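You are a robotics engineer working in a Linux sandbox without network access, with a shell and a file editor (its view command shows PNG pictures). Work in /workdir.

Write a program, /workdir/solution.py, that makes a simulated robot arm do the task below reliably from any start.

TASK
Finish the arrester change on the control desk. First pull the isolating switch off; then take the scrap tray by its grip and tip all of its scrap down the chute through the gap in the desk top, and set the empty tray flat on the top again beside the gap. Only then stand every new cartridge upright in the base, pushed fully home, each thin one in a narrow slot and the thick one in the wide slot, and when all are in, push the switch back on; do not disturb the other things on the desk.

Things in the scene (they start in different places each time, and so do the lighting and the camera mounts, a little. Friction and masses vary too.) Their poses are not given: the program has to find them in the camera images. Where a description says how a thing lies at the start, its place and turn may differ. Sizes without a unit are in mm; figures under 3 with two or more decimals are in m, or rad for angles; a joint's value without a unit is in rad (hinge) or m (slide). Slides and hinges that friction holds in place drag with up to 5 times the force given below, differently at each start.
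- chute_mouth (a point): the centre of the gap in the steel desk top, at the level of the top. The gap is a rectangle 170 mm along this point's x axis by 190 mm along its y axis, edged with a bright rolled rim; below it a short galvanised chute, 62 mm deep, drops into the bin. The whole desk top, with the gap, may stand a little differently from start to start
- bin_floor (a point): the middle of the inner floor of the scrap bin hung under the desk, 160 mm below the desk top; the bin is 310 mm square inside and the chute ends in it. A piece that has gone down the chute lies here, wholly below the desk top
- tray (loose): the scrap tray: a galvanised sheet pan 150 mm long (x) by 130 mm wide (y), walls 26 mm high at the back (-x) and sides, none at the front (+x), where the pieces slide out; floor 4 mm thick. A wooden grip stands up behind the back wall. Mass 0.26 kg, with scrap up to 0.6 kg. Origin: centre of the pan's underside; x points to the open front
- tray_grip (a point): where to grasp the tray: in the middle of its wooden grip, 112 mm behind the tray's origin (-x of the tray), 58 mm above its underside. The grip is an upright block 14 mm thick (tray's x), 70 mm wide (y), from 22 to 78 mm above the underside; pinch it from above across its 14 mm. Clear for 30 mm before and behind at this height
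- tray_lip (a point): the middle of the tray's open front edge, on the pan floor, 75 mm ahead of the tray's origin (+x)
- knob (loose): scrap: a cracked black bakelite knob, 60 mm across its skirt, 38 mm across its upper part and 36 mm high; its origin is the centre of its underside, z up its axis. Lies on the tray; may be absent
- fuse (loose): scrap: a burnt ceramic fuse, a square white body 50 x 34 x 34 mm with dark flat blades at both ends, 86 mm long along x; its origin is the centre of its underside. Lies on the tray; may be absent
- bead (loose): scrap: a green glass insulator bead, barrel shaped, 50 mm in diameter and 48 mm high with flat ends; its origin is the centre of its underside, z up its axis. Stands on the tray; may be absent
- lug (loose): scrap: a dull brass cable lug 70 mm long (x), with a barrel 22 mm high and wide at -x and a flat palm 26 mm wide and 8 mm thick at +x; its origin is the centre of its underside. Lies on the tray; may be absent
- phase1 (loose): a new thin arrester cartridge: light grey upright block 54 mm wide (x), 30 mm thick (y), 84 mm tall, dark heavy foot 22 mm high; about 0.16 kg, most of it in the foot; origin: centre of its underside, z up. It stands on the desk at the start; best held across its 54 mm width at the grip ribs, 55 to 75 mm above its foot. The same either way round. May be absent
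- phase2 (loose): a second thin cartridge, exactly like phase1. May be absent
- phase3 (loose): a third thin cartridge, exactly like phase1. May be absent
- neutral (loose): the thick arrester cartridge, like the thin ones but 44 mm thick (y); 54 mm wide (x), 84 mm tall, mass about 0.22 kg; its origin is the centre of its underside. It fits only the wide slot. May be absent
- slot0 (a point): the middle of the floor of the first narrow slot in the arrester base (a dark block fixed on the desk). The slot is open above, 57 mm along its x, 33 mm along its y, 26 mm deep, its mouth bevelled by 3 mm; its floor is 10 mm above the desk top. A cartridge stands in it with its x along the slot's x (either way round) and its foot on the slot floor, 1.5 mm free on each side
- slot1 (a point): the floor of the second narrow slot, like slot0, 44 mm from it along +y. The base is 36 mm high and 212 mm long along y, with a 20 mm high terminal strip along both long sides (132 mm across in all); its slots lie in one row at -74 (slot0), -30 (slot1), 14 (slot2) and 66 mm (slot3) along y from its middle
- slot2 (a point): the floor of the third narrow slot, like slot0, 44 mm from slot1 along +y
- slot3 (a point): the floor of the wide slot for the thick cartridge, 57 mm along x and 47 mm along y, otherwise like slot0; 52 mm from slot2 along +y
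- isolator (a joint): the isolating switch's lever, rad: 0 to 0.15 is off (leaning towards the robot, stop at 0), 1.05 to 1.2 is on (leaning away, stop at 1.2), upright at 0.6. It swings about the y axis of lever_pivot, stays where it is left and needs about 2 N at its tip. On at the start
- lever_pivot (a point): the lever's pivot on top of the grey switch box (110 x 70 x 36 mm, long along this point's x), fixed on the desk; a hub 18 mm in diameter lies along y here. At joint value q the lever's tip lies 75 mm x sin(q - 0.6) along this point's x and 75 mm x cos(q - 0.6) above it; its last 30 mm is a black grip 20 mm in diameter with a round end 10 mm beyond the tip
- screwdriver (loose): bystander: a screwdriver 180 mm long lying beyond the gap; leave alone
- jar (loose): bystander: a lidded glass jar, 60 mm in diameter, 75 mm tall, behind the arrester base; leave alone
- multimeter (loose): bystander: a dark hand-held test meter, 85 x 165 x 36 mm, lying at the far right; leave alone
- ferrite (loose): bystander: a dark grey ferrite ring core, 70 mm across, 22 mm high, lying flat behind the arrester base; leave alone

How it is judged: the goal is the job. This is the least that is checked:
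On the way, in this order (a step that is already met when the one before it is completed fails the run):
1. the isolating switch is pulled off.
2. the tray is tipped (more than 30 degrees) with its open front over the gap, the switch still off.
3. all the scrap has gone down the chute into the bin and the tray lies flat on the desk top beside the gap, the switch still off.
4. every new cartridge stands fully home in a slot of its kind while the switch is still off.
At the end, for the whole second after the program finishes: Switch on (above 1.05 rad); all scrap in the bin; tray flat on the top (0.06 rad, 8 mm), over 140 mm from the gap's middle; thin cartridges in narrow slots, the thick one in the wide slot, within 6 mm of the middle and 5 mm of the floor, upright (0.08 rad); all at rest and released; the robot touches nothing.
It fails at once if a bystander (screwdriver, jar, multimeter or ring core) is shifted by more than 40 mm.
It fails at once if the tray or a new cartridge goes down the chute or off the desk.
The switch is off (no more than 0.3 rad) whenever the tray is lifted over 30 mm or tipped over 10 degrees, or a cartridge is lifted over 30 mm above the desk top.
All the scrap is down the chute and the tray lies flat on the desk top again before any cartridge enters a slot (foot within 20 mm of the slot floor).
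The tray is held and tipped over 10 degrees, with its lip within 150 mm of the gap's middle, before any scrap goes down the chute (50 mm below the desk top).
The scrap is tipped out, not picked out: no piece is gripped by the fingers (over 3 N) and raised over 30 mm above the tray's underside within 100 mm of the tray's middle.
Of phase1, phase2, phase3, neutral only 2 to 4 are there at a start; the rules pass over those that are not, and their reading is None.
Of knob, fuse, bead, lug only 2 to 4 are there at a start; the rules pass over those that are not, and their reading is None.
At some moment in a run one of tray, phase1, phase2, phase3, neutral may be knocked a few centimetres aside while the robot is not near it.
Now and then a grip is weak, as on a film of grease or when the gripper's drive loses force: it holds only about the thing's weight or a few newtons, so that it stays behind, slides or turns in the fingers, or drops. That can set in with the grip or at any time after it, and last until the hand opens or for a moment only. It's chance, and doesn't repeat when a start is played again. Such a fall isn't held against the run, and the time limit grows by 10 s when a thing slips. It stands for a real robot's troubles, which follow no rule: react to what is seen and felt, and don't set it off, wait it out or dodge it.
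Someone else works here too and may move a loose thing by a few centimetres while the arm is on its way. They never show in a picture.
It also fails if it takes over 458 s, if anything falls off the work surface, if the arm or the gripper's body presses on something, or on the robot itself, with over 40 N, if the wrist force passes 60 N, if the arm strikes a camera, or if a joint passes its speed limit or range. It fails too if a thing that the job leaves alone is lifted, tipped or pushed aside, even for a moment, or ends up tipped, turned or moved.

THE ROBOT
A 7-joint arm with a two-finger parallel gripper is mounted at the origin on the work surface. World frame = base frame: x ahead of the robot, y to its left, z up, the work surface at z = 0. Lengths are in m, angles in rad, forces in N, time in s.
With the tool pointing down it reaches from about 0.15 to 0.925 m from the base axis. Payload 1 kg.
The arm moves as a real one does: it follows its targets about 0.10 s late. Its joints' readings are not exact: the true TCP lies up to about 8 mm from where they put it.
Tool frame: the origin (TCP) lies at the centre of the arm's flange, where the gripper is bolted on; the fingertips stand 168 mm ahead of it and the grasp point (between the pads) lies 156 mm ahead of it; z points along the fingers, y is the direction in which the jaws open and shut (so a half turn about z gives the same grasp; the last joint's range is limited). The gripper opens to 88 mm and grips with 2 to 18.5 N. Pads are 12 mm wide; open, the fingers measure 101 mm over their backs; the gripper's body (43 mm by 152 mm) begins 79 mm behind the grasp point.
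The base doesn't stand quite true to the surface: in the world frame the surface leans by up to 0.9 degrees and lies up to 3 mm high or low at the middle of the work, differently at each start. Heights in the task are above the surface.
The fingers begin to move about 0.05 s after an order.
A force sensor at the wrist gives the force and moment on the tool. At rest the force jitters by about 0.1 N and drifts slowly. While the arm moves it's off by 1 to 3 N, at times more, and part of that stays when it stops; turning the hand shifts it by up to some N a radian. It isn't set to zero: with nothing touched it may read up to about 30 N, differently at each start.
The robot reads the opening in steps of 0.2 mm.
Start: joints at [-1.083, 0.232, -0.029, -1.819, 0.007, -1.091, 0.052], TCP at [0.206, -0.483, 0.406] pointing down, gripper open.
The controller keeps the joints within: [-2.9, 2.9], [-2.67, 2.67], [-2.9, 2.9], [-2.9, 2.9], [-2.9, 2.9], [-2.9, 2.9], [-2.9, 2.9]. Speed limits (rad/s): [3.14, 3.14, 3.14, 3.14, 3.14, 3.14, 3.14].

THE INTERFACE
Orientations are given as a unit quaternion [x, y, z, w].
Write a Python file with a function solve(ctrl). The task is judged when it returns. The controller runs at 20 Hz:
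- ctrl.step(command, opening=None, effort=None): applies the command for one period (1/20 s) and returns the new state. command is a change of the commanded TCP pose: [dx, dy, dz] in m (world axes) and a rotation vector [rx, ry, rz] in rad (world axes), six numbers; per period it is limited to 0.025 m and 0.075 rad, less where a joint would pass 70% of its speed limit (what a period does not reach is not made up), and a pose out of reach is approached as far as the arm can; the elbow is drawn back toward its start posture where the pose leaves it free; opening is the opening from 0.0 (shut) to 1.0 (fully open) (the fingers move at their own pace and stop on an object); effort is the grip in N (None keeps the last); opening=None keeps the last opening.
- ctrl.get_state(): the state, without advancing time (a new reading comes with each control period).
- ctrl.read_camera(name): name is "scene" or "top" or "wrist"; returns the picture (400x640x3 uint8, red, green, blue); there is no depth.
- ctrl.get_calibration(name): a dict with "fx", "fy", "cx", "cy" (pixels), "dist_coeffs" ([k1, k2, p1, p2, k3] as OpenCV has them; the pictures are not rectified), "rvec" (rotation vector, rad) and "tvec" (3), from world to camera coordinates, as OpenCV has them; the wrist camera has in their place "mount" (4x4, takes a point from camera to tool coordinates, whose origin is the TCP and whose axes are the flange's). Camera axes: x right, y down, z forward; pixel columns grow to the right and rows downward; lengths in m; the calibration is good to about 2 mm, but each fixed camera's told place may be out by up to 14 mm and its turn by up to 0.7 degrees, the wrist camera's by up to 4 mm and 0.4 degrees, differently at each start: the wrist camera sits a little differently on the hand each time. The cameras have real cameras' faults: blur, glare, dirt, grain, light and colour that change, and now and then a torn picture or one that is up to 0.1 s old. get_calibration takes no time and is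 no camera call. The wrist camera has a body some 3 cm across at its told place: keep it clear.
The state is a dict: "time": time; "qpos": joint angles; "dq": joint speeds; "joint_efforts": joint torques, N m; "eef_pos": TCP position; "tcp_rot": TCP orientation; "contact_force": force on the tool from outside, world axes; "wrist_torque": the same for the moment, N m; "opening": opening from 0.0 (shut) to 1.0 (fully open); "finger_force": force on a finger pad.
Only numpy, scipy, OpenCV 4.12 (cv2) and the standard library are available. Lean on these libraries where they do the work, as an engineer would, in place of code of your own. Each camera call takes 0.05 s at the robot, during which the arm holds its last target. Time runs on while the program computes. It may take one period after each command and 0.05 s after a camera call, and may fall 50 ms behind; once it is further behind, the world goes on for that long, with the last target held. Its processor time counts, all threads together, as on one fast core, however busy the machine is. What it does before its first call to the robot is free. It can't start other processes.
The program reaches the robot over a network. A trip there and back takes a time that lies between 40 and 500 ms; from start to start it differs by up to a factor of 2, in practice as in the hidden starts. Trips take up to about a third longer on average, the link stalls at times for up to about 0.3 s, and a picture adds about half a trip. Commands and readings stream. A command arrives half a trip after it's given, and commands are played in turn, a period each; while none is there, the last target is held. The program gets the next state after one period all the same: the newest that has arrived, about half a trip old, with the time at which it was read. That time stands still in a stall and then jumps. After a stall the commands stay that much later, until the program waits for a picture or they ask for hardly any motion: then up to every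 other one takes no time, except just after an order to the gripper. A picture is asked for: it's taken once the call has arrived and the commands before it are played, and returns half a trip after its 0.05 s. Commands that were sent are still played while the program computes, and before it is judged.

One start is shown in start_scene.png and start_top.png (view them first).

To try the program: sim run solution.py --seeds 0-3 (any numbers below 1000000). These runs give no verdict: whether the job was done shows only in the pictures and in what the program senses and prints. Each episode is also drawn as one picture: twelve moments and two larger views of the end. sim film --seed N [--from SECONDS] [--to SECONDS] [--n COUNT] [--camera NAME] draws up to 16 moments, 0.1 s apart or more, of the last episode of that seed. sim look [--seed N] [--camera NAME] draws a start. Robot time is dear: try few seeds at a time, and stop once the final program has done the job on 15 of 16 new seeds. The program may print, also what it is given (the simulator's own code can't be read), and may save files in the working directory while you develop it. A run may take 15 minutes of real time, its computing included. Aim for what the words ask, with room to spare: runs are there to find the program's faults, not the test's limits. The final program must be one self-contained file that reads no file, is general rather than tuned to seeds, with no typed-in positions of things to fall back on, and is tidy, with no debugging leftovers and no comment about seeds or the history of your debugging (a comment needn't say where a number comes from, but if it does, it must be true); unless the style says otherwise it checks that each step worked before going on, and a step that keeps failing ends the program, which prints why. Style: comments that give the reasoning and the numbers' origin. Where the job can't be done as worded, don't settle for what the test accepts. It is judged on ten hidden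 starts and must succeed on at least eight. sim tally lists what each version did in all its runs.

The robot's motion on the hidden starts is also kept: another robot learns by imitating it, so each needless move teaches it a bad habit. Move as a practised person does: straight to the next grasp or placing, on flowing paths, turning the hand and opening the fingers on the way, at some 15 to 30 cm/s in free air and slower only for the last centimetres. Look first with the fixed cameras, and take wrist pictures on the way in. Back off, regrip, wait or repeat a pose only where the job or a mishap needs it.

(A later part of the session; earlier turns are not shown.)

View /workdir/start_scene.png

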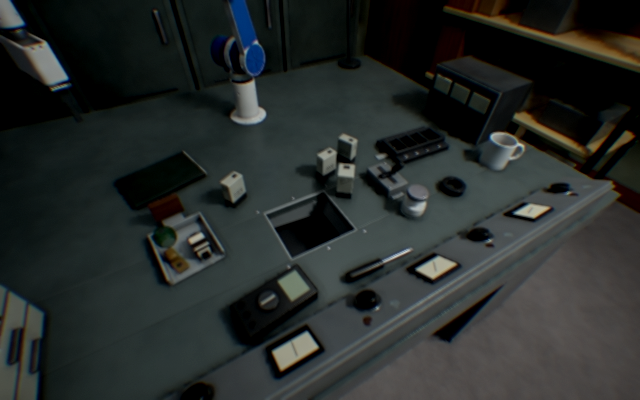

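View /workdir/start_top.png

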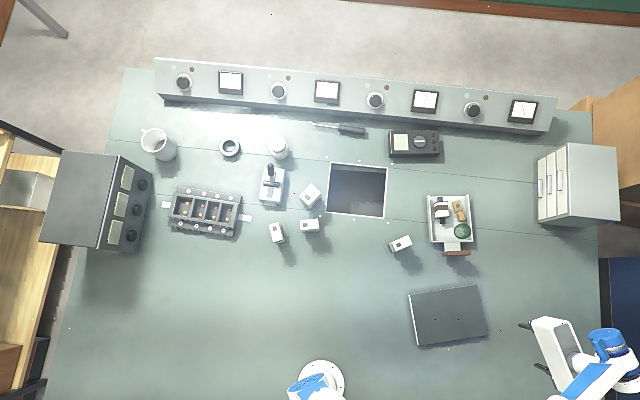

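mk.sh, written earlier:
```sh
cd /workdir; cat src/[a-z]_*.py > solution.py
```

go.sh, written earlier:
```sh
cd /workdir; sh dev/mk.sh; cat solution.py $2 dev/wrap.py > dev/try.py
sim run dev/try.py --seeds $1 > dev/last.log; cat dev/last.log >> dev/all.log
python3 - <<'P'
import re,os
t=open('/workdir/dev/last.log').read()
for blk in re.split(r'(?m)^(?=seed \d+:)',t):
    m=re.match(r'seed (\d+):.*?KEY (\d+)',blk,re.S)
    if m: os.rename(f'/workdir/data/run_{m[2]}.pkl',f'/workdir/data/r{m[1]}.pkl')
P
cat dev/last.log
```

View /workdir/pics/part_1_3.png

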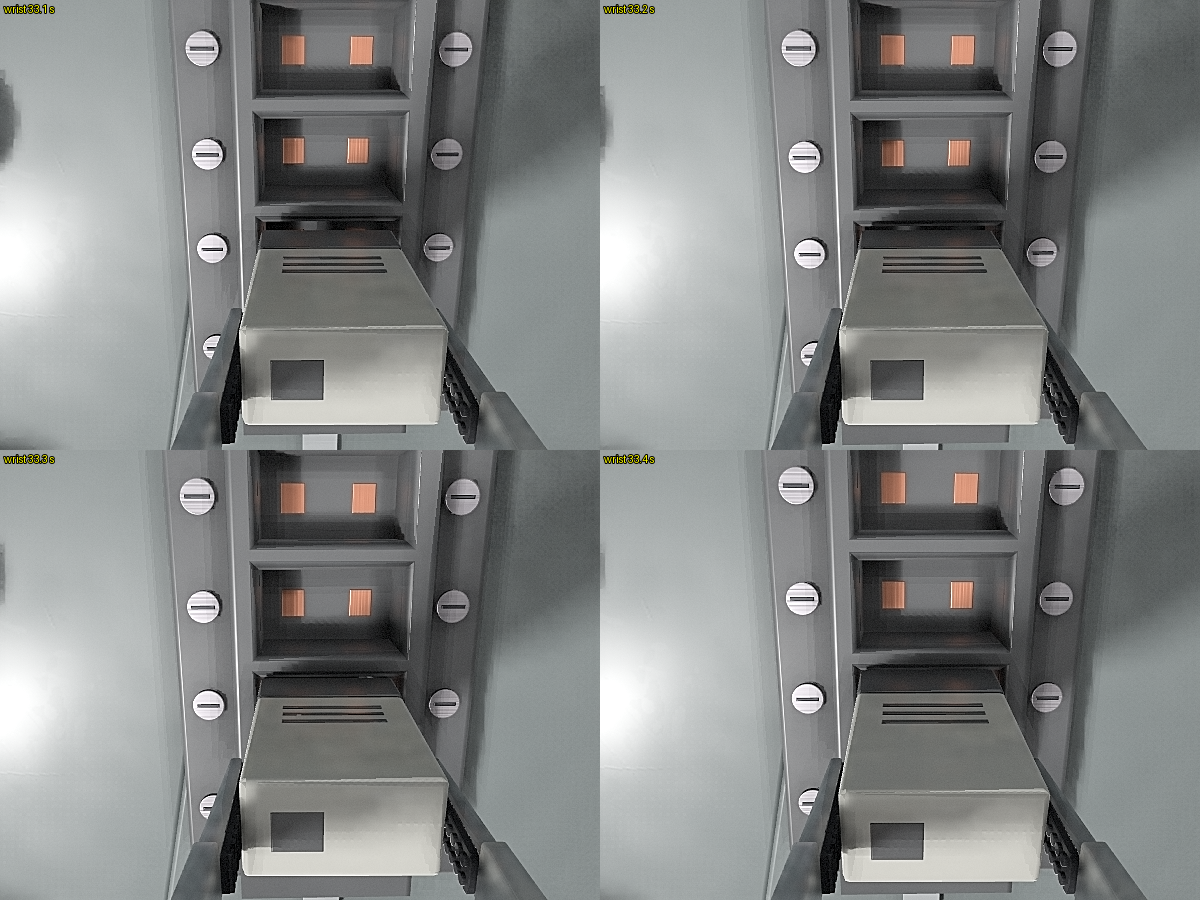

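```bash
cd /workdir; python3 - <<'E'
import cv2,numpy as np
im=cv2.imread('/workdir/pics/part_1_3.png')
t=[im[y+190:y+290,x+230:x+430] for y in(0,450) for x in (0,600)]
t=[cv2.resize((255*(a/255.)**.55).astype(np.uint8),None,fx=5,fy=5,interpolation=cv2.INTER_CUBIC) for a in t]
cv2.imwrite('/workdir/pics/a.png',np.vstack([np.hstack(t[:2]),np.hstack(t[2:])]))
E
```

View /workdir/pics/a.png

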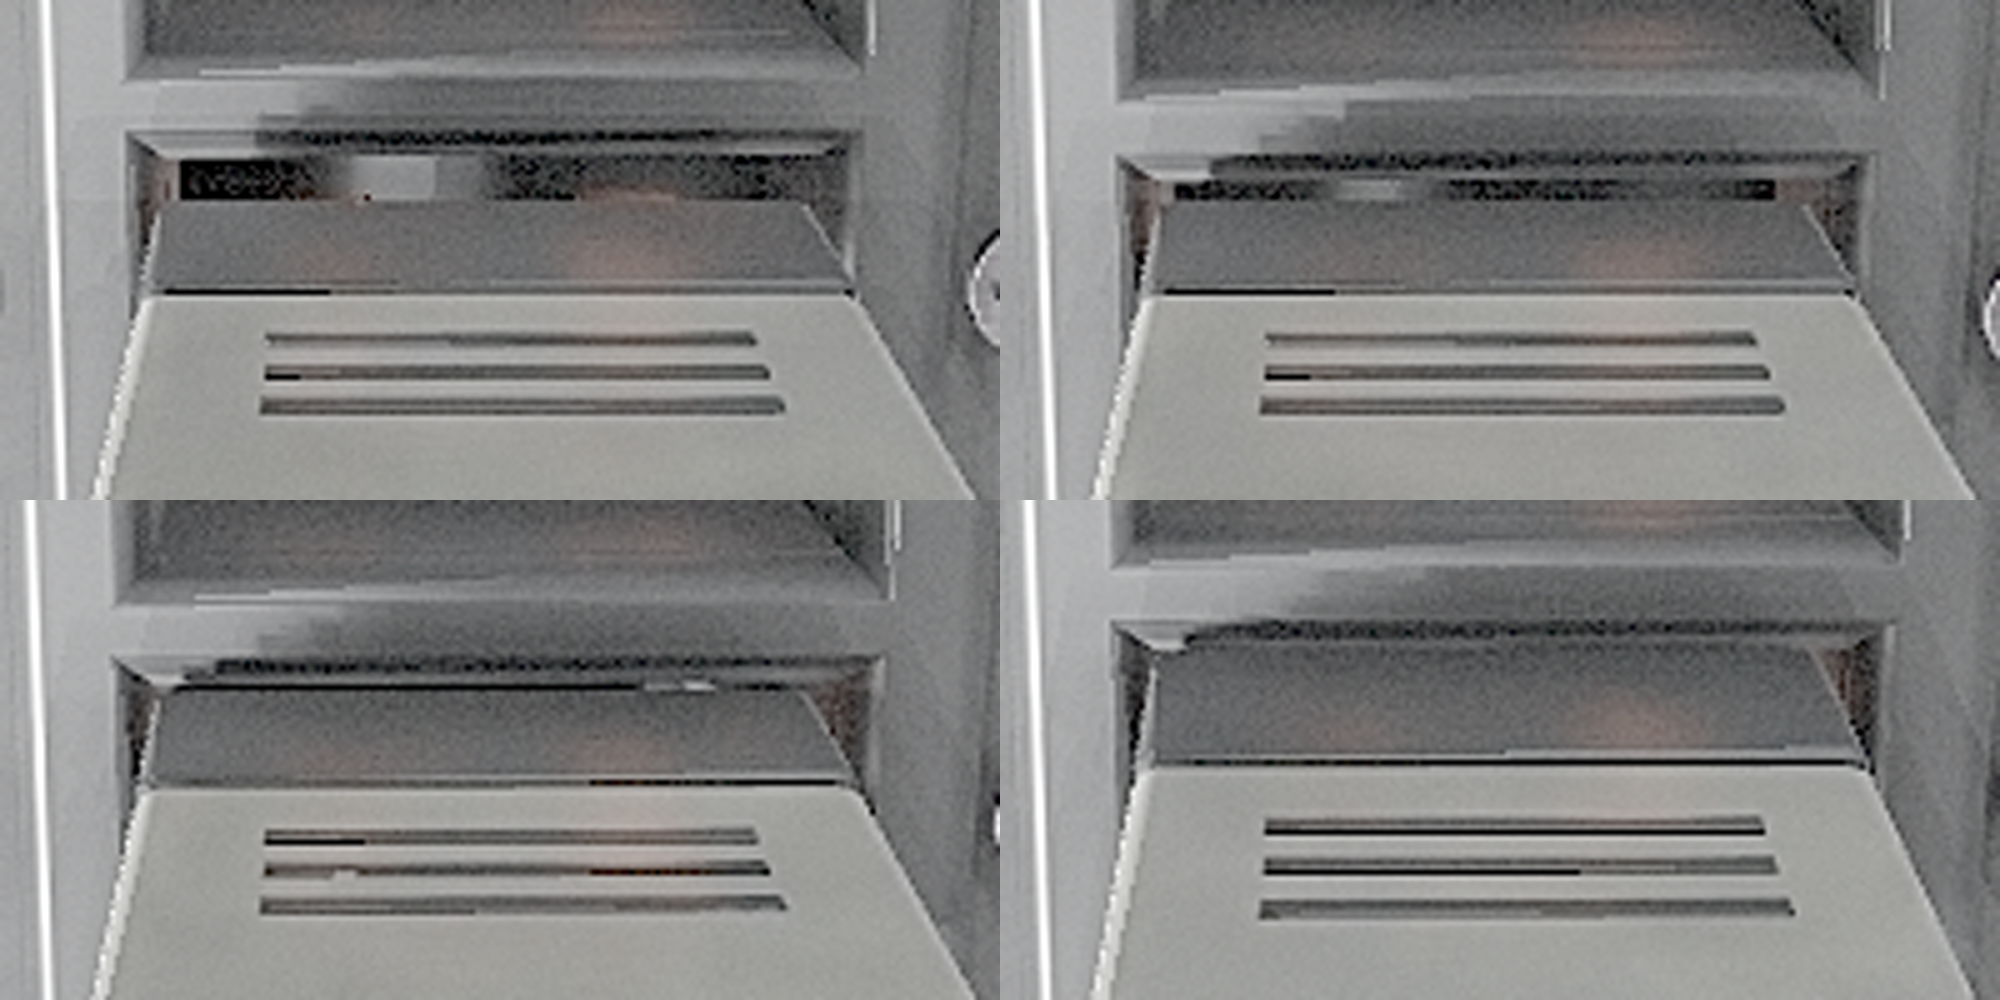

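```bash
cd /workdir; cat > dev/probe.py <<'E'

def _insert(self, cartridge, held):
    arm, desk = self.arm, self.desk
    slot=1; target=self.slot_pose(slot)[:3,3]; yaw=max(reachable_yaws(target, yaw_of(desk.base)+np.pi/2))
    hover = upright(target + (CARTRIDGE_GRASP_HEIGHT + 0.04) * Z, yaw)
    arm.follow(route(desk, line(arm.stance,hover,0.03), apply(held, underside(cartridge.box)), cartridge, 0.04))
    for dx,dy in ((0,0),(-2.3,0),(-3.5,0),(0,-2.3),(0,-3.5),(-2.5,-2.5),(2.3,0),(0,2.3),(1,1)):
        view=arm.look(); m=self.in_hand(view,cartridge,held); held=m.pose; cartridge.pose=arm.hand@held
        view.blocked += [(c.pose, c.box + np.outer((-1, 1), (MM,) * 3)) for c in desk.cartridges]
        b=find_near(view, BASE, desk.base, 0.02, 0.04, 0.002, (0.006, 0.006, 0.03, 0.01, 0.01, 0.004)); desk.base=b.pose
        home=self.slot_pose(slot)@pose(dx*MM,dy*MM)@pose(yaw=np.pi*round((yaw_of(cartridge.pose)-yaw_of(desk.base))/np.pi))
        at=stance_of(home@inv(held),yaw); f0=arm.force; rec=[]
        def watch(): rec.append((apply(inv(self.slot_pose(slot)),(arm.hand@held)[:3,3])*1e3,arm.force-f0))
        arm.follow([(raised(at,0.034),0.04),(raised(at,0.017),0.03)],watch)
        for _ in range(10): arm.hold(1); watch()
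        log('try',dx,dy,'held',show(held),'base',show(b.pose))
        last=99
        for p,f in rec:
            if p[2]<29 and (last-p[2]>1.2): print('      ',p.round(1),f.round(1)); last=p[2]
        print('   end',rec[-1][0].round(1),rec[-1][1].round(1))
        arm.follow([(hover,0.08)])
    raise Failure('probe done')
Job.insert=_insert
E
sh dev/go.sh 2 dev/probe.py | tail -n +18
```

```text
     23.4 #9 top: [30 0.86 [518. 115.]] [30 0.85 [428.  -8.]] [30 0.60 [ 485. -104.]] [44 0.53 [485. -59.]]
     28.3 #10 try 0 0 held [  0.8   0.2 -64. ] [90.   0.1 -0.1] base [442.8 338.9   7. ] [-7.3 -0.1  0.1]
           [ 0.9  1.1 28.2] [0.2 0.5 0.2]
           [ 1.   1.1 27. ] [ 0.2  0.3 -0.3]
           [ 1.   1.  25.5] [-3.  -1.4 16.2]
       end [ 4.3  3.6 25.5] [-5.3 -2.6 29.4]
     31.2 #11 try -2.3 0 held [  0.9   0.2 -63.8] [90.   0.1 -0.1] base [443.  338.6   7.7] [-7.4 -0.1  0.1]
           [-2.   0.4 27.1] [0.3 0.2 0.3]
           [-2.1  0.4 25.8] [ 0.5 -0.1 -0.1]
           [-2.1  0.4 24.5] [ 0.6  0.3 -0.2]
           [-2.3  0.1 18. ] [ 0.3 -0.2  0. ]
       end [-2.3  0.1 17.8] [ 0.5 -0.1  0.1]
     34.3 #12 try -3.5 0 held [  0.8   0.1 -63.8] [90.   0.2 -0. ] base [442.9 338.5   7.8] [-7.4 -0.1  0.1]
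           [-3.2  0.4 28.2] [-0.5  0.4  0.2]
           [-3.3  0.4 26.6] [-0.2  0.3 -0.1]
           [-3.2  0.3 24.8] [-1.1 -0.4 11.8]
           [-2.1  0.9 21.7] [-0.7  0.   0.4]
           [-2.1  0.4 19.2] [ 1.4 -0.5 -0. ]
           [-2.1  0.1 17.9] [ 2.5 -0.2  0.4]
       end [-2.2  0.1 17.9] [ 3.7 -0.3 -0.9]
     37.6 #13 try 0 -2.3 held [  0.9   0.1 -63.6] [90.1  0.2 -0.2] base [443.  338.9   7.9] [-7.3 -0.1  0.1]
           [ 0.5 -1.7 28.9] [-0.   0.3  0.5]
           [ 0.4 -1.8 27.2] [0.2 0.3 0.5]
           [ 0.3 -1.9 25.6] [0.5 0.6 0.2]
           [ 0.3 -2.  24.3] [ 0.7 -0.3  0.6]
           [ 0.3 -2.  23. ] [0.7 0.1 0.2]
           [ 0.3 -2.1 21.6] [ 0.3 -0.5  0.3]
           [ 0.3 -2.1 19.8] [0.5 0.4 0.3]
           [ 0.4 -2.1 18.4] [0.2 0.9 0.8]
       end [ 0.6 -2.2 17.9] [0.2 0.5 0.4]
     40.6 #14 try 0 -3.5 held [  0.5   0.2 -63.6] [90.1  0.2  0.2] base [442.8 338.9   7.7] [-7.3 -0.1  0.1]
           [ 0.2 -3.  28.3] [ 0.  -0.4  0.1]
           [ 0.1 -3.1 26.6] [-0.4 -0.3  0.1]
           [ 0.1 -3.1 25.3] [-1.4  0.1  4.9]
           [ 1.4  0.2 23.9] [-7.   2.4 21.7]
       end [ 1.5  1.4 23.3] [-6.5  2.7 20.9]
     44.3 #15 try -2.5 -2.5 held [ -3.5   0.2 -62.9] [90.1  0.2  4. ] base [442.7 338.8   7.7] [-7.3 -0.1  0.1]
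           [-2.  -2.1 27.5] [ 0.2 -0.   0.1]
           [-2.2 -2.1 25.7] [-0.1 -0.1  0.7]
           [-2.1 -1.8 24.5] [-2.3 -1.8 16.6]
           [-1.5 -1.9 18.6] [ 2.  -0.9  0.2]
       end [-1.5 -2.  18. ] [ 2.6 -0.4  0.5]
     47.4 #16 try 2.3 0 held [ -3.5   0.3 -62.7] [90.1  0.2  4. ] base [443.  338.7   7.8] [-7.4 -0.1  0.1]
           [ 2.8  0.4 27.7] [-0.2 -0.5  0.7]
           [ 2.6  0.4 25.9] [-0.2  0.   0.6]
       end [ 7.1  4.4 25.2] [-4.7 -2.4 26.1]
     50.6 #17 try 0 2.3 held [ -3.4   0.3 -62.7] [90.2  0.1  3.8] base [442.9 338.8   8. ] [-7.4 -0.1  0.2]
           [ 0.5  2.7 28.8] [-0.4 -0.1  0.6]
           [ 0.4  2.7 27.3] [-0.2 -0.1 -0.3]
           [ 0.2  2.7 25.3] [-0.9 -0.8  5.1]
       end [ 4.8  6.5 25. ] [-4.8 -2.1 25.3]
     54.2 #18 try 1 1 held [ -3.3   0.2 -62.8] [90.2  0.1  3.7] base [442.9 338.6   7.9] [-7.4 -0.1  0.2]
           [ 1.5  1.4 28.1] [ 0.1 -0.4 -0.1]
           [ 1.3  1.4 26.4] [ 0.1 -0.3 -0.4]
           [ 1.2  1.4 24.8] [-0.5 -0.2  1.4]
           [ 1.1  1.3 23.1] [-0.6  0.4  0.4]
           [ 1.   1.3 21. ] [ 0.3 -0.5  0.5]
           [ 1.   1.3 18.9] [0.6 0.3 0.1]
       end [ 1.1  1.3 17.8] [ 0.1 -0.3  0.4]
    Stopped: probe done
    KEY 1799220894239696
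seed 2 drawn, picture: /workdir/pics/film_34_2.png
1 run
```

```bash
cd /workdir; cat > src/c_vision.py <<'E'

# ----------------------------------------------------------------------------- vision

Match = namedtuple("Match", "pose score")


def best_of(matches):
    return max(matches, key=lambda m: m.score)


def slopes(image):
    """An image's gradient, and the slope below which an edge cannot be told from grain."""
    slope = cv2.merge([cv2.Sobel(image, cv2.CV_32F, *order, scale=1 / 8) for order in ((1, 0), (0, 1))])
    return slope, max(0.014, 2.5 * np.median(np.linalg.norm(slope[::3, ::3], axis=2)))


class View:
    """One picture, undistorted, and the camera's pose when it was taken."""

    def __init__(self, picture, calibration, camera_pose):
        c = calibration
        self.K = np.array([[c["fx"], 0, c["cx"]], [0, c["fy"], c["cy"]], [0, 0, 1]])
        self.camera = camera_pose
        self.blocked = []             # (pose, box) of things that hide what lies behind them
        self.picture = cv2.undistort(picture, self.K, np.asarray(c["dist_coeffs"], float))
        red, green, blue = cv2.split(self.picture.astype(np.float32))
        grey = 0.35 * red + 0.45 * green + 0.2 * blue

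        def tone(value):
            """Stretches shadows and highlights, so that contrast depends little on the exposure."""
            return np.log((value + 16) / (275 - value))

        self.channels = [tone(grey), cv2.GaussianBlur(tone(red) - tone((green + blue) / 2), (0, 0), 0.7)]
        # The tone curve would shift a blurred edge, so edges are placed with its local slope alone.
        small = cv2.resize(grey, None, fx=0.25, fy=0.25, interpolation=cv2.INTER_AREA)
        light = cv2.resize(cv2.GaussianBlur(small, (0, 0), 3), grey.shape[::-1])
        even = (grey - light) * (1 / (light + 16) + 1 / (275 - light)) + tone(light)
        self.slopes = [slopes(cv2.GaussianBlur(c, (0, 0), 0.7)) for c in (even, self.channels[RED])]

    def project(self, points):
        seen = apply(inv(self.camera), points) @ self.K.T
        return seen[:, :2] / seen[:, 2:]

    def overhead(self, image, corner, shape, cell, height):
        """A level plane as a map: rows run along world x from `corner`, columns along y."""
        plane = np.array([[0, cell, corner[0]], [cell, 0, corner[1]], [0, 0, height], [0, 0, 1]])
        middle = plane[:3] @ (shape[1] / 2, shape[0] / 2, 1)
        pixels_per_cell = cell * self.K[0, 0] / np.linalg.norm(middle - self.camera[:3, 3])
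        source = cv2.GaussianBlur(image, (0, 0), max(0.5, 0.5 * pixels_per_cell))
        return cv2.warpPerspective(source, self.K @ inv(self.camera)[:3] @ plane, shape[::-1],
                                   flags=cv2.INTER_LINEAR | cv2.WARP_INVERSE_MAP, borderMode=cv2.BORDER_REPLICATE)

    def hidden(self, points, boxes=()):
        """Which points lie outside the picture, or behind a known thing or one of the (pose, box) pairs."""
        u, v = self.project(points).T
        height, width = self.picture.shape[:2]
        hidden = (u < 12) | (v < 10) | (u > width - 13) | (v > height - 11)
        for T, box in [*self.blocked, *boxes]:
            origin = apply(inv(T), points)
            ray = apply(inv(T), self.camera[:3, 3]) - origin + 1e-9
            crossings = (box[:, None] - origin) / ray
            enter, leave = crossings.min(0).max(1), crossings.max(0).min(1)
            hidden |= (enter < leave) & (leave > 0.01) & (enter < 1)
        return hidden

    def facing(self, model, T):
        sight = self.camera[:3, 3] - apply(T, model.points)
        return np.sum(model.face @ T[:3, :3].T * sight, axis=1) > 0.15 * np.linalg.norm(sight, axis=1)

    def edges(self, model, T):
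        """The model's visible points: their indices, pixels and uphill normals in the picture."""
        points = apply(T, model.points)
        index = np.flatnonzero(self.facing(model, T) & ~self.hidden(points, [(T, b) for b in model.blocks]))
        pixels = self.project(points[index])
        along, uphill = (self.project(points[index] + MM * way[index] @ T[:3, :3].T) - pixels
                         for way in (model.along, model.uphill))
        return index, pixels, normal_to(along, uphill)

    def profiles(self, model, index, pixels, normals, offsets):
        """Edge strength and sureness (0 to 1) at the given offsets along each normal."""
        spots = (pixels[:, None] + offsets[:, None] * normals[:, None]).astype(np.float32)
        strength, sureness = np.zeros((2, len(index), len(offsets)))
        for channel, (slope, noise) in enumerate(self.slopes):
            rows = model.channel[index] == channel
            if rows.any():
                g = cv2.remap(slope, spots[rows], None, cv2.INTER_LINEAR)
                across = np.sum(g * normals[rows, None], axis=2)
                across = np.where(model.signed[index][rows, None], np.maximum(across, 0), np.abs(across))
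                strength[rows] = across
                sureness[rows] = across ** 2 / (np.sum(g * g, axis=2) + noise ** 2)
        return strength, sureness

    def score(self, model, T, play=0.8):
        """The share of the model's visible outline that the picture bears out within `play` pixels."""
        index, pixels, normals = self.edges(model, T)
        if len(index) < min(30, len(model.points) / 2):
            return 0.0
        return self.profiles(model, index, pixels, normals, np.linspace(-play, play, 2 * int(play) + 3))[1].max(1).mean()


def normal_to(along, towards):
    """Unit normals of plane directions, on the side of `towards`."""
    normals = along[:, ::-1] * (1, -1)
    sign = np.where(np.sum(normals * towards, axis=1) < 0, -1, 1)
    return normals * (sign / (np.linalg.norm(normals, axis=1) + 1e-12))[:, None]


class Search:
    """Tries a model at every place in a patch of the desk, by adding up shifted edge maps."""

    WAYS = 16                         # edge directions told apart

    def __init__(self, view, low, high, cell, desk=0.0, reach=0.16):
        self.view, self.low, self.cell, self.desk = view, np.array(low), cell, desk
        self.middle = pose(*(self.low + high) / 2, desk)
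        self.shape = tuple(np.ceil((np.array(high) - low) / cell).astype(int) + 1)
        self.border = int(reach / cell) + 2
        self.maps = {}

    def agreement(self, layer, channel):
        """For each edge direction, how well (0 to 255) every cell of a 4 mm layer agrees with it."""
        if (layer, channel) not in self.maps:
            slope, noise = slopes(self.view.overhead(
                self.view.channels[channel], self.low - self.border * self.cell,
                tuple(n + 2 * self.border for n in self.shape), self.cell, self.desk + layer * 4 * MM))
            dy, dx = cv2.split(slope)
            scale = np.sqrt(255 / (dx * dx + dy * dy + np.float32(noise ** 2)))
            dx, dy = dx * scale, dy * scale
            self.maps[layer, channel] = [
                (np.maximum(cv2.addWeighted(dx, np.cos(a), dy, np.sin(a), 0), 0) ** 2).astype(np.int16)
                for a in np.arange(self.WAYS) * 2 * np.pi / self.WAYS]
        return self.maps[layer, channel]

    def scores(self, model, attitude, sides):
        """The map of scores for one attitude. Sides look different from place to place,
        so over a large patch only the edges that face upwards are used."""
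        index = np.flatnonzero(self.view.facing(model, self.middle @ attitude) if sides else model.face[:, 2] > 0.9)
        index = index[np.linspace(0, len(index) - 1, min(len(index), 100)).astype(int)]
        points = apply(attitude, model.points[index])
        sight = self.view.camera[:3, 3] - apply(self.middle, points)
        along, uphill = (way[index] @ attitude[:3, :3].T for way in (model.along, model.uphill))
        nx, ny = normal_to(*((way - sight * way[:, 2:] / sight[:, 2:])[:, :2] for way in (along, uphill))).T
        ways = np.round(np.arctan2(ny, nx) * self.WAYS / (2 * np.pi)).astype(int)
        cells = np.round(points / (self.cell, self.cell, 4 * MM)).astype(int) + (self.border, self.border, 0)
        total = np.zeros(self.shape, np.int16)
        for (i, j, layer), way, k in zip(cells.tolist(), ways.tolist(), index):
            maps = self.agreement(layer, model.channel[k])
            for w in (way,) if model.signed[k] else (way, (way + self.WAYS // 2) % self.WAYS):
                total += maps[w][i:i + self.shape[0], j:j + self.shape[1]]
        return total * np.float32(1 / (255 * len(index)))

    def peaks(self, model, attitudes, count=1, spacing=0.03, sides=False):
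        """The best-scoring poses, at least `spacing` apart."""
        best, which = np.zeros(self.shape, np.float32), np.zeros(self.shape, int)
        for k, attitude in enumerate(attitudes):
            scores = self.scores(model, attitude, sides)
            which[scores > best] = k
            np.maximum(best, scores, out=best)
        cells = np.argwhere(best == ndimage.maximum_filter(best, 2 * int(spacing / self.cell) + 1))
        cells = cells[np.argsort(-best[tuple(cells.T)])[:count]]
        return [Match(pose(*(self.low + self.cell * c), self.desk) @ attitudes[which[tuple(c)]], best[tuple(c)])
                for c in cells]


def turns(low, high, step):
    """Upright attitudes over a range of yaws."""
    return [pose(yaw=yaw) for yaw in np.linspace(low, high, int(np.ceil((high - low) / step)) + 1)]


def edge_loss(squares):
    """Cauchy loss for the edge points; the last six terms, the pose's slack, stay quadratic."""
    loss = np.array([np.log1p(squares), 1 / (1 + squares), 0 * squares])
    loss[0, -6:], loss[1, -6:] = squares[-6:], 1
    return loss


def refine(view, model, start, slack, reaches=(8, 4, 2)):
    """Pulls the model on to the nearest edges. `slack` is how far it may be expected to
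    turn about and move along its own axes; `reaches` are the search widths in pixels."""
    def moved(step):
        return start @ rigid(*np.split(step * slack, 2))

    step = np.zeros(6)
    for reach in reaches:
        index, pixels, normals = view.edges(model, moved(step))
        if len(index) < 8:
            return Match(start, 0.0)
        offsets = np.arange(-reach, reach + 0.01, 0.25)
        strength, sureness = view.profiles(model, index, pixels, normals, offsets)
        crest = strength >= ndimage.maximum_filter1d(strength, 5, axis=1)
        crest[:, [0, -1]] = False
        pick = (crest * sureness * np.sqrt(strength) * np.exp(-0.5 * (offsets / reach) ** 2)).argmax(1)
        # Neighbouring points err together, so a sure one counts as good to 2 pixels only.
        weight = (sureness * crest)[np.arange(len(index)), pick] / 2
        jacobian = np.column_stack([
            np.sum((view.project(apply(moved(step + 0.01 * e), model.points[index])) - pixels) * normals, axis=1) / 0.01
            for e in np.eye(6)])
        A, b = np.vstack([weight[:, None] * jacobian, np.eye(6)]), np.r_[weight * offsets[pick], -step]
        step = step + least_squares(lambda d: A @ d - b, np.zeros(6), jac=lambda d: A.copy(), loss=edge_loss,
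                                    f_scale=max(0.35, reach / 8), max_nfev=8).x
    return Match(moved(step), view.score(model, moved(step)))


# Slack as (turn about x, y, z in rad; shift along x, y, z in m).
FLAT = np.array([0, 0, 0.1, 0.01, 0.01, 0])                    # the height is taken as known
STANDING = np.array([0.005, 0.005, 0.1, 0.01, 0.01, 0.004])    # the desk's height and lean are a little uncertain
ANYHOW = np.array([0.2, 0.2, 0.2, 0.01, 0.01, 0.01])


def find_near(view, model, near, radius, turn, cell, slack=STANDING):
    """The best match of an upright thing within `radius` and `turn` of the pose `near`."""
    reach = np.linalg.norm(model.points[:, :2], axis=1).max()
    search = Search(view, near[:2, 3] - radius, near[:2, 3] + radius, cell, near[2, 3], reach)
    peaks = search.peaks(model, turns(yaw_of(near) - turn, yaw_of(near) + turn, 1.7 * cell / reach), 2, 0.015)
    return best_of([refine(view, model, p.pose, slack) for p in peaks])

E
python3 - <<'E'
p='/workdir/src/b_models.py'; t=open(p).read()
i=t.index('def cartridge_model'); j=t.index('def finger_model')
t=t[:i]+'''def cartridge_model(thickness, fallen=False):
    """A fallen one may show any face uppermost, so then every face has its whole outline."""
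    edges = rectangle(0, 0, 83.3, 52.6, thickness - 1.4, LIGHTER)       # rounding takes 0.7 mm off each edge
    edges += rectangle(12.8, 0, 84, 14, 0.405 * thickness, DARKER)      # window
    for side in (-1, 1):
        for face, across, depth, half in ((side * Y, X, thickness / 2, 27), (side * X, Y, 27, thickness / 2)):
            body, foot = (face, across, depth - 0.7, half - 0.7, 23, 83), (face, across, depth, half - 0.5, 0.2, 23.2)
            edges += panel(*body, LIGHTER, skip=(0,)) if fallen else panel(*body, EITHER, skip=(0, 2))
            edges += panel(*foot, DARKER, skip=() if fallen else (1, 3))
        edges += panel(side * Y, X, thickness / 2, 17, 32, 46.8, DARKER, skip=(1, 3))       # vents
    return Model(edges, [block(0, 0, 1, 82.5, 52, thickness - 2)], spacing=4)


'''+t[j:]
t=t.replace('''CARTRIDGE = {thickness: cartridge_model(thickness) for thickness in (THIN, THICK)}
''','''CARTRIDGE = {thickness: cartridge_model(thickness) for thickness in (THIN, THICK)}
FALLEN_CARTRIDGE = {thickness: cartridge_model(thickness, fallen=True) for thickness in (THIN, THICK)}
''')
t=t.replace('''[block(0, 0, 0, 35, 85, 165)], spacing=10)''','spacing=8)').replace('''LIGHTER),
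              spacing=8)''','LIGHTER), spacing=8)')
open(p,'w').write(t)
E
sh dev/mk.sh; cat > dev/t6.py <<'E'
from off import *
def fixed(d,n,k=0):
    c=d['cal'][n]; return View(d['img'][n][k],c,inv(rigid(c['rvec'],c['tvec'])))
solution.log=lambda *a:None
for s in range(26):
    d=load(s); t0=time.process_time(); v=fixed(d,'top')
    S=Search(v,(0.3,-0.55),(0.85,0.55),0.004); out=f'{s:2d} '; F=[]
    for name,m,y in [('gap',GAP,turns(-.08,.08,.04)),('base',BASE,turns(-.45,.45,.06)),('sw',SWITCH,turns(-.6,.6,.1)),('tray',TRAY,turns(0,6.28,.09))]:
        pk=S.peaks(m,y,2,0.05); r=sorted([refine(v,m,p.pose,FLAT,(2,1.5)) for p in pk],key=lambda m:-m.score); F.append(r[0].pose)
        out+=f'{name} {r[0].score:.2f}/{r[1].score:.2f} '
    g=F[0][:2,3]; pk=Search(v,g+(0.05,-0.35),g+(0.25,-0.05),0.004,reach=.1).peaks(METER,turns(-.6,.6,.07),2,.05); r=[refine(v,METER,p.pose,FLAT,(2,1.5)) for p in pk]
    out+=f'meter {r[0].score:.2f}/{r[1].score:.2f} {np.round((r[0].pose[:2,3]-g)*1e3)} {np.degrees(yaw_of(r[0].pose)):.0f} '
    D=Desk.__new__(Desk); D.gap,D.base,D.switch,D.tray=F
    t1=time.process_time()
    S=Search(v,(.26,-.5),(g[0]+.07,.55),.003,0,reach=.04); taken=[Bulk(D.base,BASE_BOX),Bulk(D.switch,SWITCH_BOX),Bulk(D.tray,PAN_BOX),Bulk(D.gap,GAP_BOX)]
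    H=sorted([(p.score,t,p.pose) for t,m in CARTRIDGE.items() for p in S.peaks(m,turns(0,6.03,np.pi/12),12)],key=lambda h:-h[0]); K=[]
    for h in H:
        if min(b.distance(h[2][:3,3]) for b in taken)>.008 and all(apart(h[2],k[2])>.028 for k in K): K.append(h)
    print(out,[f'{k[0]:.2f}' for k in K[:5]],round(t1-t0,2),round(time.process_time()-t1,2))
from t5 import calib,wv
r=run(0); cam=calib(r)
print(find_near(wv(r,2,cam)[0],SWITCH,P(609,217,0,16),.035,.1,.002).score)
m=find_near(wv(r,4,cam)[0],TRAY,P(437,-320,8,43),.09,.6,.004); print(m.score,show(m.pose))
m=find_near(wv(r,8,cam)[0],CARTRIDGE[30],P(487,-11,8,0),.035,np.pi,.002); print(m.score,show(m.pose))
E
python3 dev/t6.py
```

```text
 0 gap 0.93/0.46 base 0.89/0.36 sw 0.81/0.61 tray 0.90/0.52 meter 0.74/0.51 [ 148. -180.] -3  ['0.89', '0.89', '0.54'] 0.34 0.06
 1 gap 0.82/0.46 base 0.82/0.39 sw 0.83/0.64 tray 0.89/0.51 meter 0.76/0.39 [ 147. -181.] -0  ['0.94', '0.88', '0.88', '0.87'] 0.32 0.05
 2 gap 0.91/0.41 base 0.79/0.33 sw 0.82/0.54 tray 0.75/0.53 meter 0.55/0.39 [ 166. -195.] 1  ['0.88', '0.87', '0.84'] 0.31 0.05
 3 gap 0.96/0.52 base 0.82/0.32 sw 0.85/0.62 tray 0.85/0.57 meter 0.60/0.49 [ 143. -176.] -0  ['0.92', '0.91', '0.89', '0.88', '0.56'] 0.32 0.07
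 4 gap 0.77/0.50 base 0.81/0.33 sw 0.83/0.62 tray 0.83/0.50 meter 0.80/0.45 [ 130. -199.] 14  ['0.89', '0.85', '0.63'] 0.32 0.05
 5 gap 0.91/0.47 base 0.90/0.33 sw 0.82/0.60 tray 0.89/0.51 meter 0.87/0.30 [  99. -200.] 12  ['0.90', '0.89', '0.89', '0.87', '0.74'] 0.31 0.05
 6 gap 0.87/0.44 base 0.71/0.35 sw 0.77/0.55 tray 0.76/0.50 meter 0.62/0.42 [ 160. -147.] 3  ['0.88', '0.87', '0.87', '0.82', '0.52'] 0.31 0.05
 7 gap 0.97/0.45 base 0.81/0.31 sw 0.85/0.58 tray 0.86/0.52 meter 0.64/0.37 [ 121. -232.] -19  ['0.90', '0.87', '0.87', '0.63'] 0.31 0.05
 8 gap 0.90/0.45 base 0.84/0.37 sw 0.83/0.55 tray 0.79/0.46 meter 0.68/0.49 [ 179. -191.] -2  ['0.88', '0.86', '0.84', '0.58'] 0.31 0.05
 9 gap 0.82/0.42 base 0.79/0.25 sw 0.76/0.52 tray 0.73/0.48 meter 0.54/0.41 [ 125. -143.] -7  ['0.83', '0.80'] 0.31 0.06
10 gap 0.94/0.46 base 0.80/0.37 sw 0.82/0.62 tray 0.90/0.50 meter 0.80/0.39 [ 133. -127.] -0  ['0.90', '0.88', '0.56'] 0.31 0.06
11 gap 0.76/0.39 base 0.75/0.28 sw 0.76/0.52 tray 0.87/0.52 meter 0.63/0.32 [ 139. -147.] -26  ['0.83', '0.79', '0.50', '0.45'] 0.31 0.05
12 gap 0.96/0.52 base 0.87/0.41 sw 0.86/0.60 tray 0.82/0.60 meter 0.70/0.48 [ 141. -207.] -8  ['0.91', '0.85', '0.65', '0.56', '0.54'] 0.31 0.05
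13 gap 0.88/0.41 base 0.78/0.26 sw 0.79/0.48 tray 0.77/0.45 meter 0.59/0.31 [ 154. -139.] 5  ['0.90', '0.86'] 0.31 0.06
14 gap 0.92/0.41 base 0.78/0.31 sw 0.85/0.53 tray 0.89/0.47 meter 0.58/0.45 [ 141. -129.] 0  ['0.89', '0.87', '0.54', '0.54'] 0.32 0.06
15 gap 0.96/0.53 base 0.84/0.41 sw 0.86/0.58 tray 0.76/0.55 meter 0.72/0.50 [ 126. -234.] -9  ['0.90', '0.88', '0.61', '0.57', '0.53'] 0.31 0.05
16 gap 0.91/0.44 base 0.77/0.27 sw 0.79/0.53 tray 0.71/0.49 meter 0.60/0.44 [ 130. -195.] -0  ['0.89', '0.81', '0.52', '0.48'] 0.31 0.05
17 gap 0.90/0.48 base 0.92/0.32 sw 0.84/0.59 tray 0.78/0.50 meter 0.79/0.33 [ 138. -143.] -8  ['0.90', '0.89'] 0.31 0.05
18 gap 0.83/0.48 base 0.80/0.30 sw 0.81/0.53 tray 0.84/0.49 meter 0.79/0.42 [ 153. -140.] -1  ['0.90', '0.88', '0.84', '0.77'] 0.31 0.05
19 gap 0.95/0.46 base 0.91/0.45 sw 0.87/0.55 tray 0.83/0.55 meter 0.88/0.39 [ 145. -205.] 1  ['0.91', '0.89', '0.86'] 0.31 0.06
20 gap 0.93/0.47 base 0.79/0.37 sw 0.80/0.54 tray 0.90/0.50 meter 0.76/0.44 [ 161. -198.] 1  ['0.82', '0.80', '0.50'] 0.31 0.05
21 gap 0.98/0.49 base 0.85/0.36 sw 0.84/0.66 tray 0.88/0.58 meter 0.79/0.53 [ 124. -184.] -1  ['0.92', '0.89', '0.89', '0.57'] 0.31 0.06
22 gap 0.91/0.44 base 0.79/0.34 sw 0.85/0.64 tray 0.83/0.59 meter 0.61/0.39 [ 151. -167.] -2  ['0.91', '0.90', '0.82'] 0.31 0.05
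23 gap 0.85/0.51 base 0.85/0.42 sw 0.87/0.59 tray 0.85/0.58 meter 0.73/0.46 [ 133. -174.] -9  ['0.91', '0.89', '0.89', '0.61', '0.57'] 0.3 0.05
24 gap 0.95/0.46 base 0.82/0.39 sw 0.86/0.64 tray 0.89/0.59 meter 0.86/0.42 [ 152. -132.] 1  ['0.91', '0.89', '0.88'] 0.3 0.05
25 gap 0.74/0.41 base 0.79/0.28 sw 0.81/0.56 tray 0.87/0.54 meter 0.62/0.43 [ 134. -171.] 6  ['0.86', '0.85', '0.54', '0.54'] 0.31 0.05
Traceback (most recent call last):
  File "/workdir/dev/t6.py", line 22, in <module>
    print(find_near(wv(r,2,cam)[0],SWITCH,P(609,217,0,16),.035,.1,.002).score)
          ~~~~~~~~~^^^^^^^^^^^^^^^^^^^^^^^^^^^^^^^^^^^^^^^^^^^^^^^^^^^^
  File "/workdir/solution.py", line 607, in find_near
    peaks = search.peaks(model, yaw_of(near) + np.arange(-turn, turn + step, step), 2, 0.015)
  File "/workdir/solution.py", line 362, in peaks
    scores = self.scores(model, attitude, sides)
  File "/workdir/solution.py", line 345, in scores
    points = apply(attitude, model.points[index])
  File "/workdir/solution.py", line 42, in apply
    return np.asarray(points) @ T[:3, :3].T + T[:3, 3]
                                ~^^^^^^^^
IndexError: invalid index to scalar variable.
```

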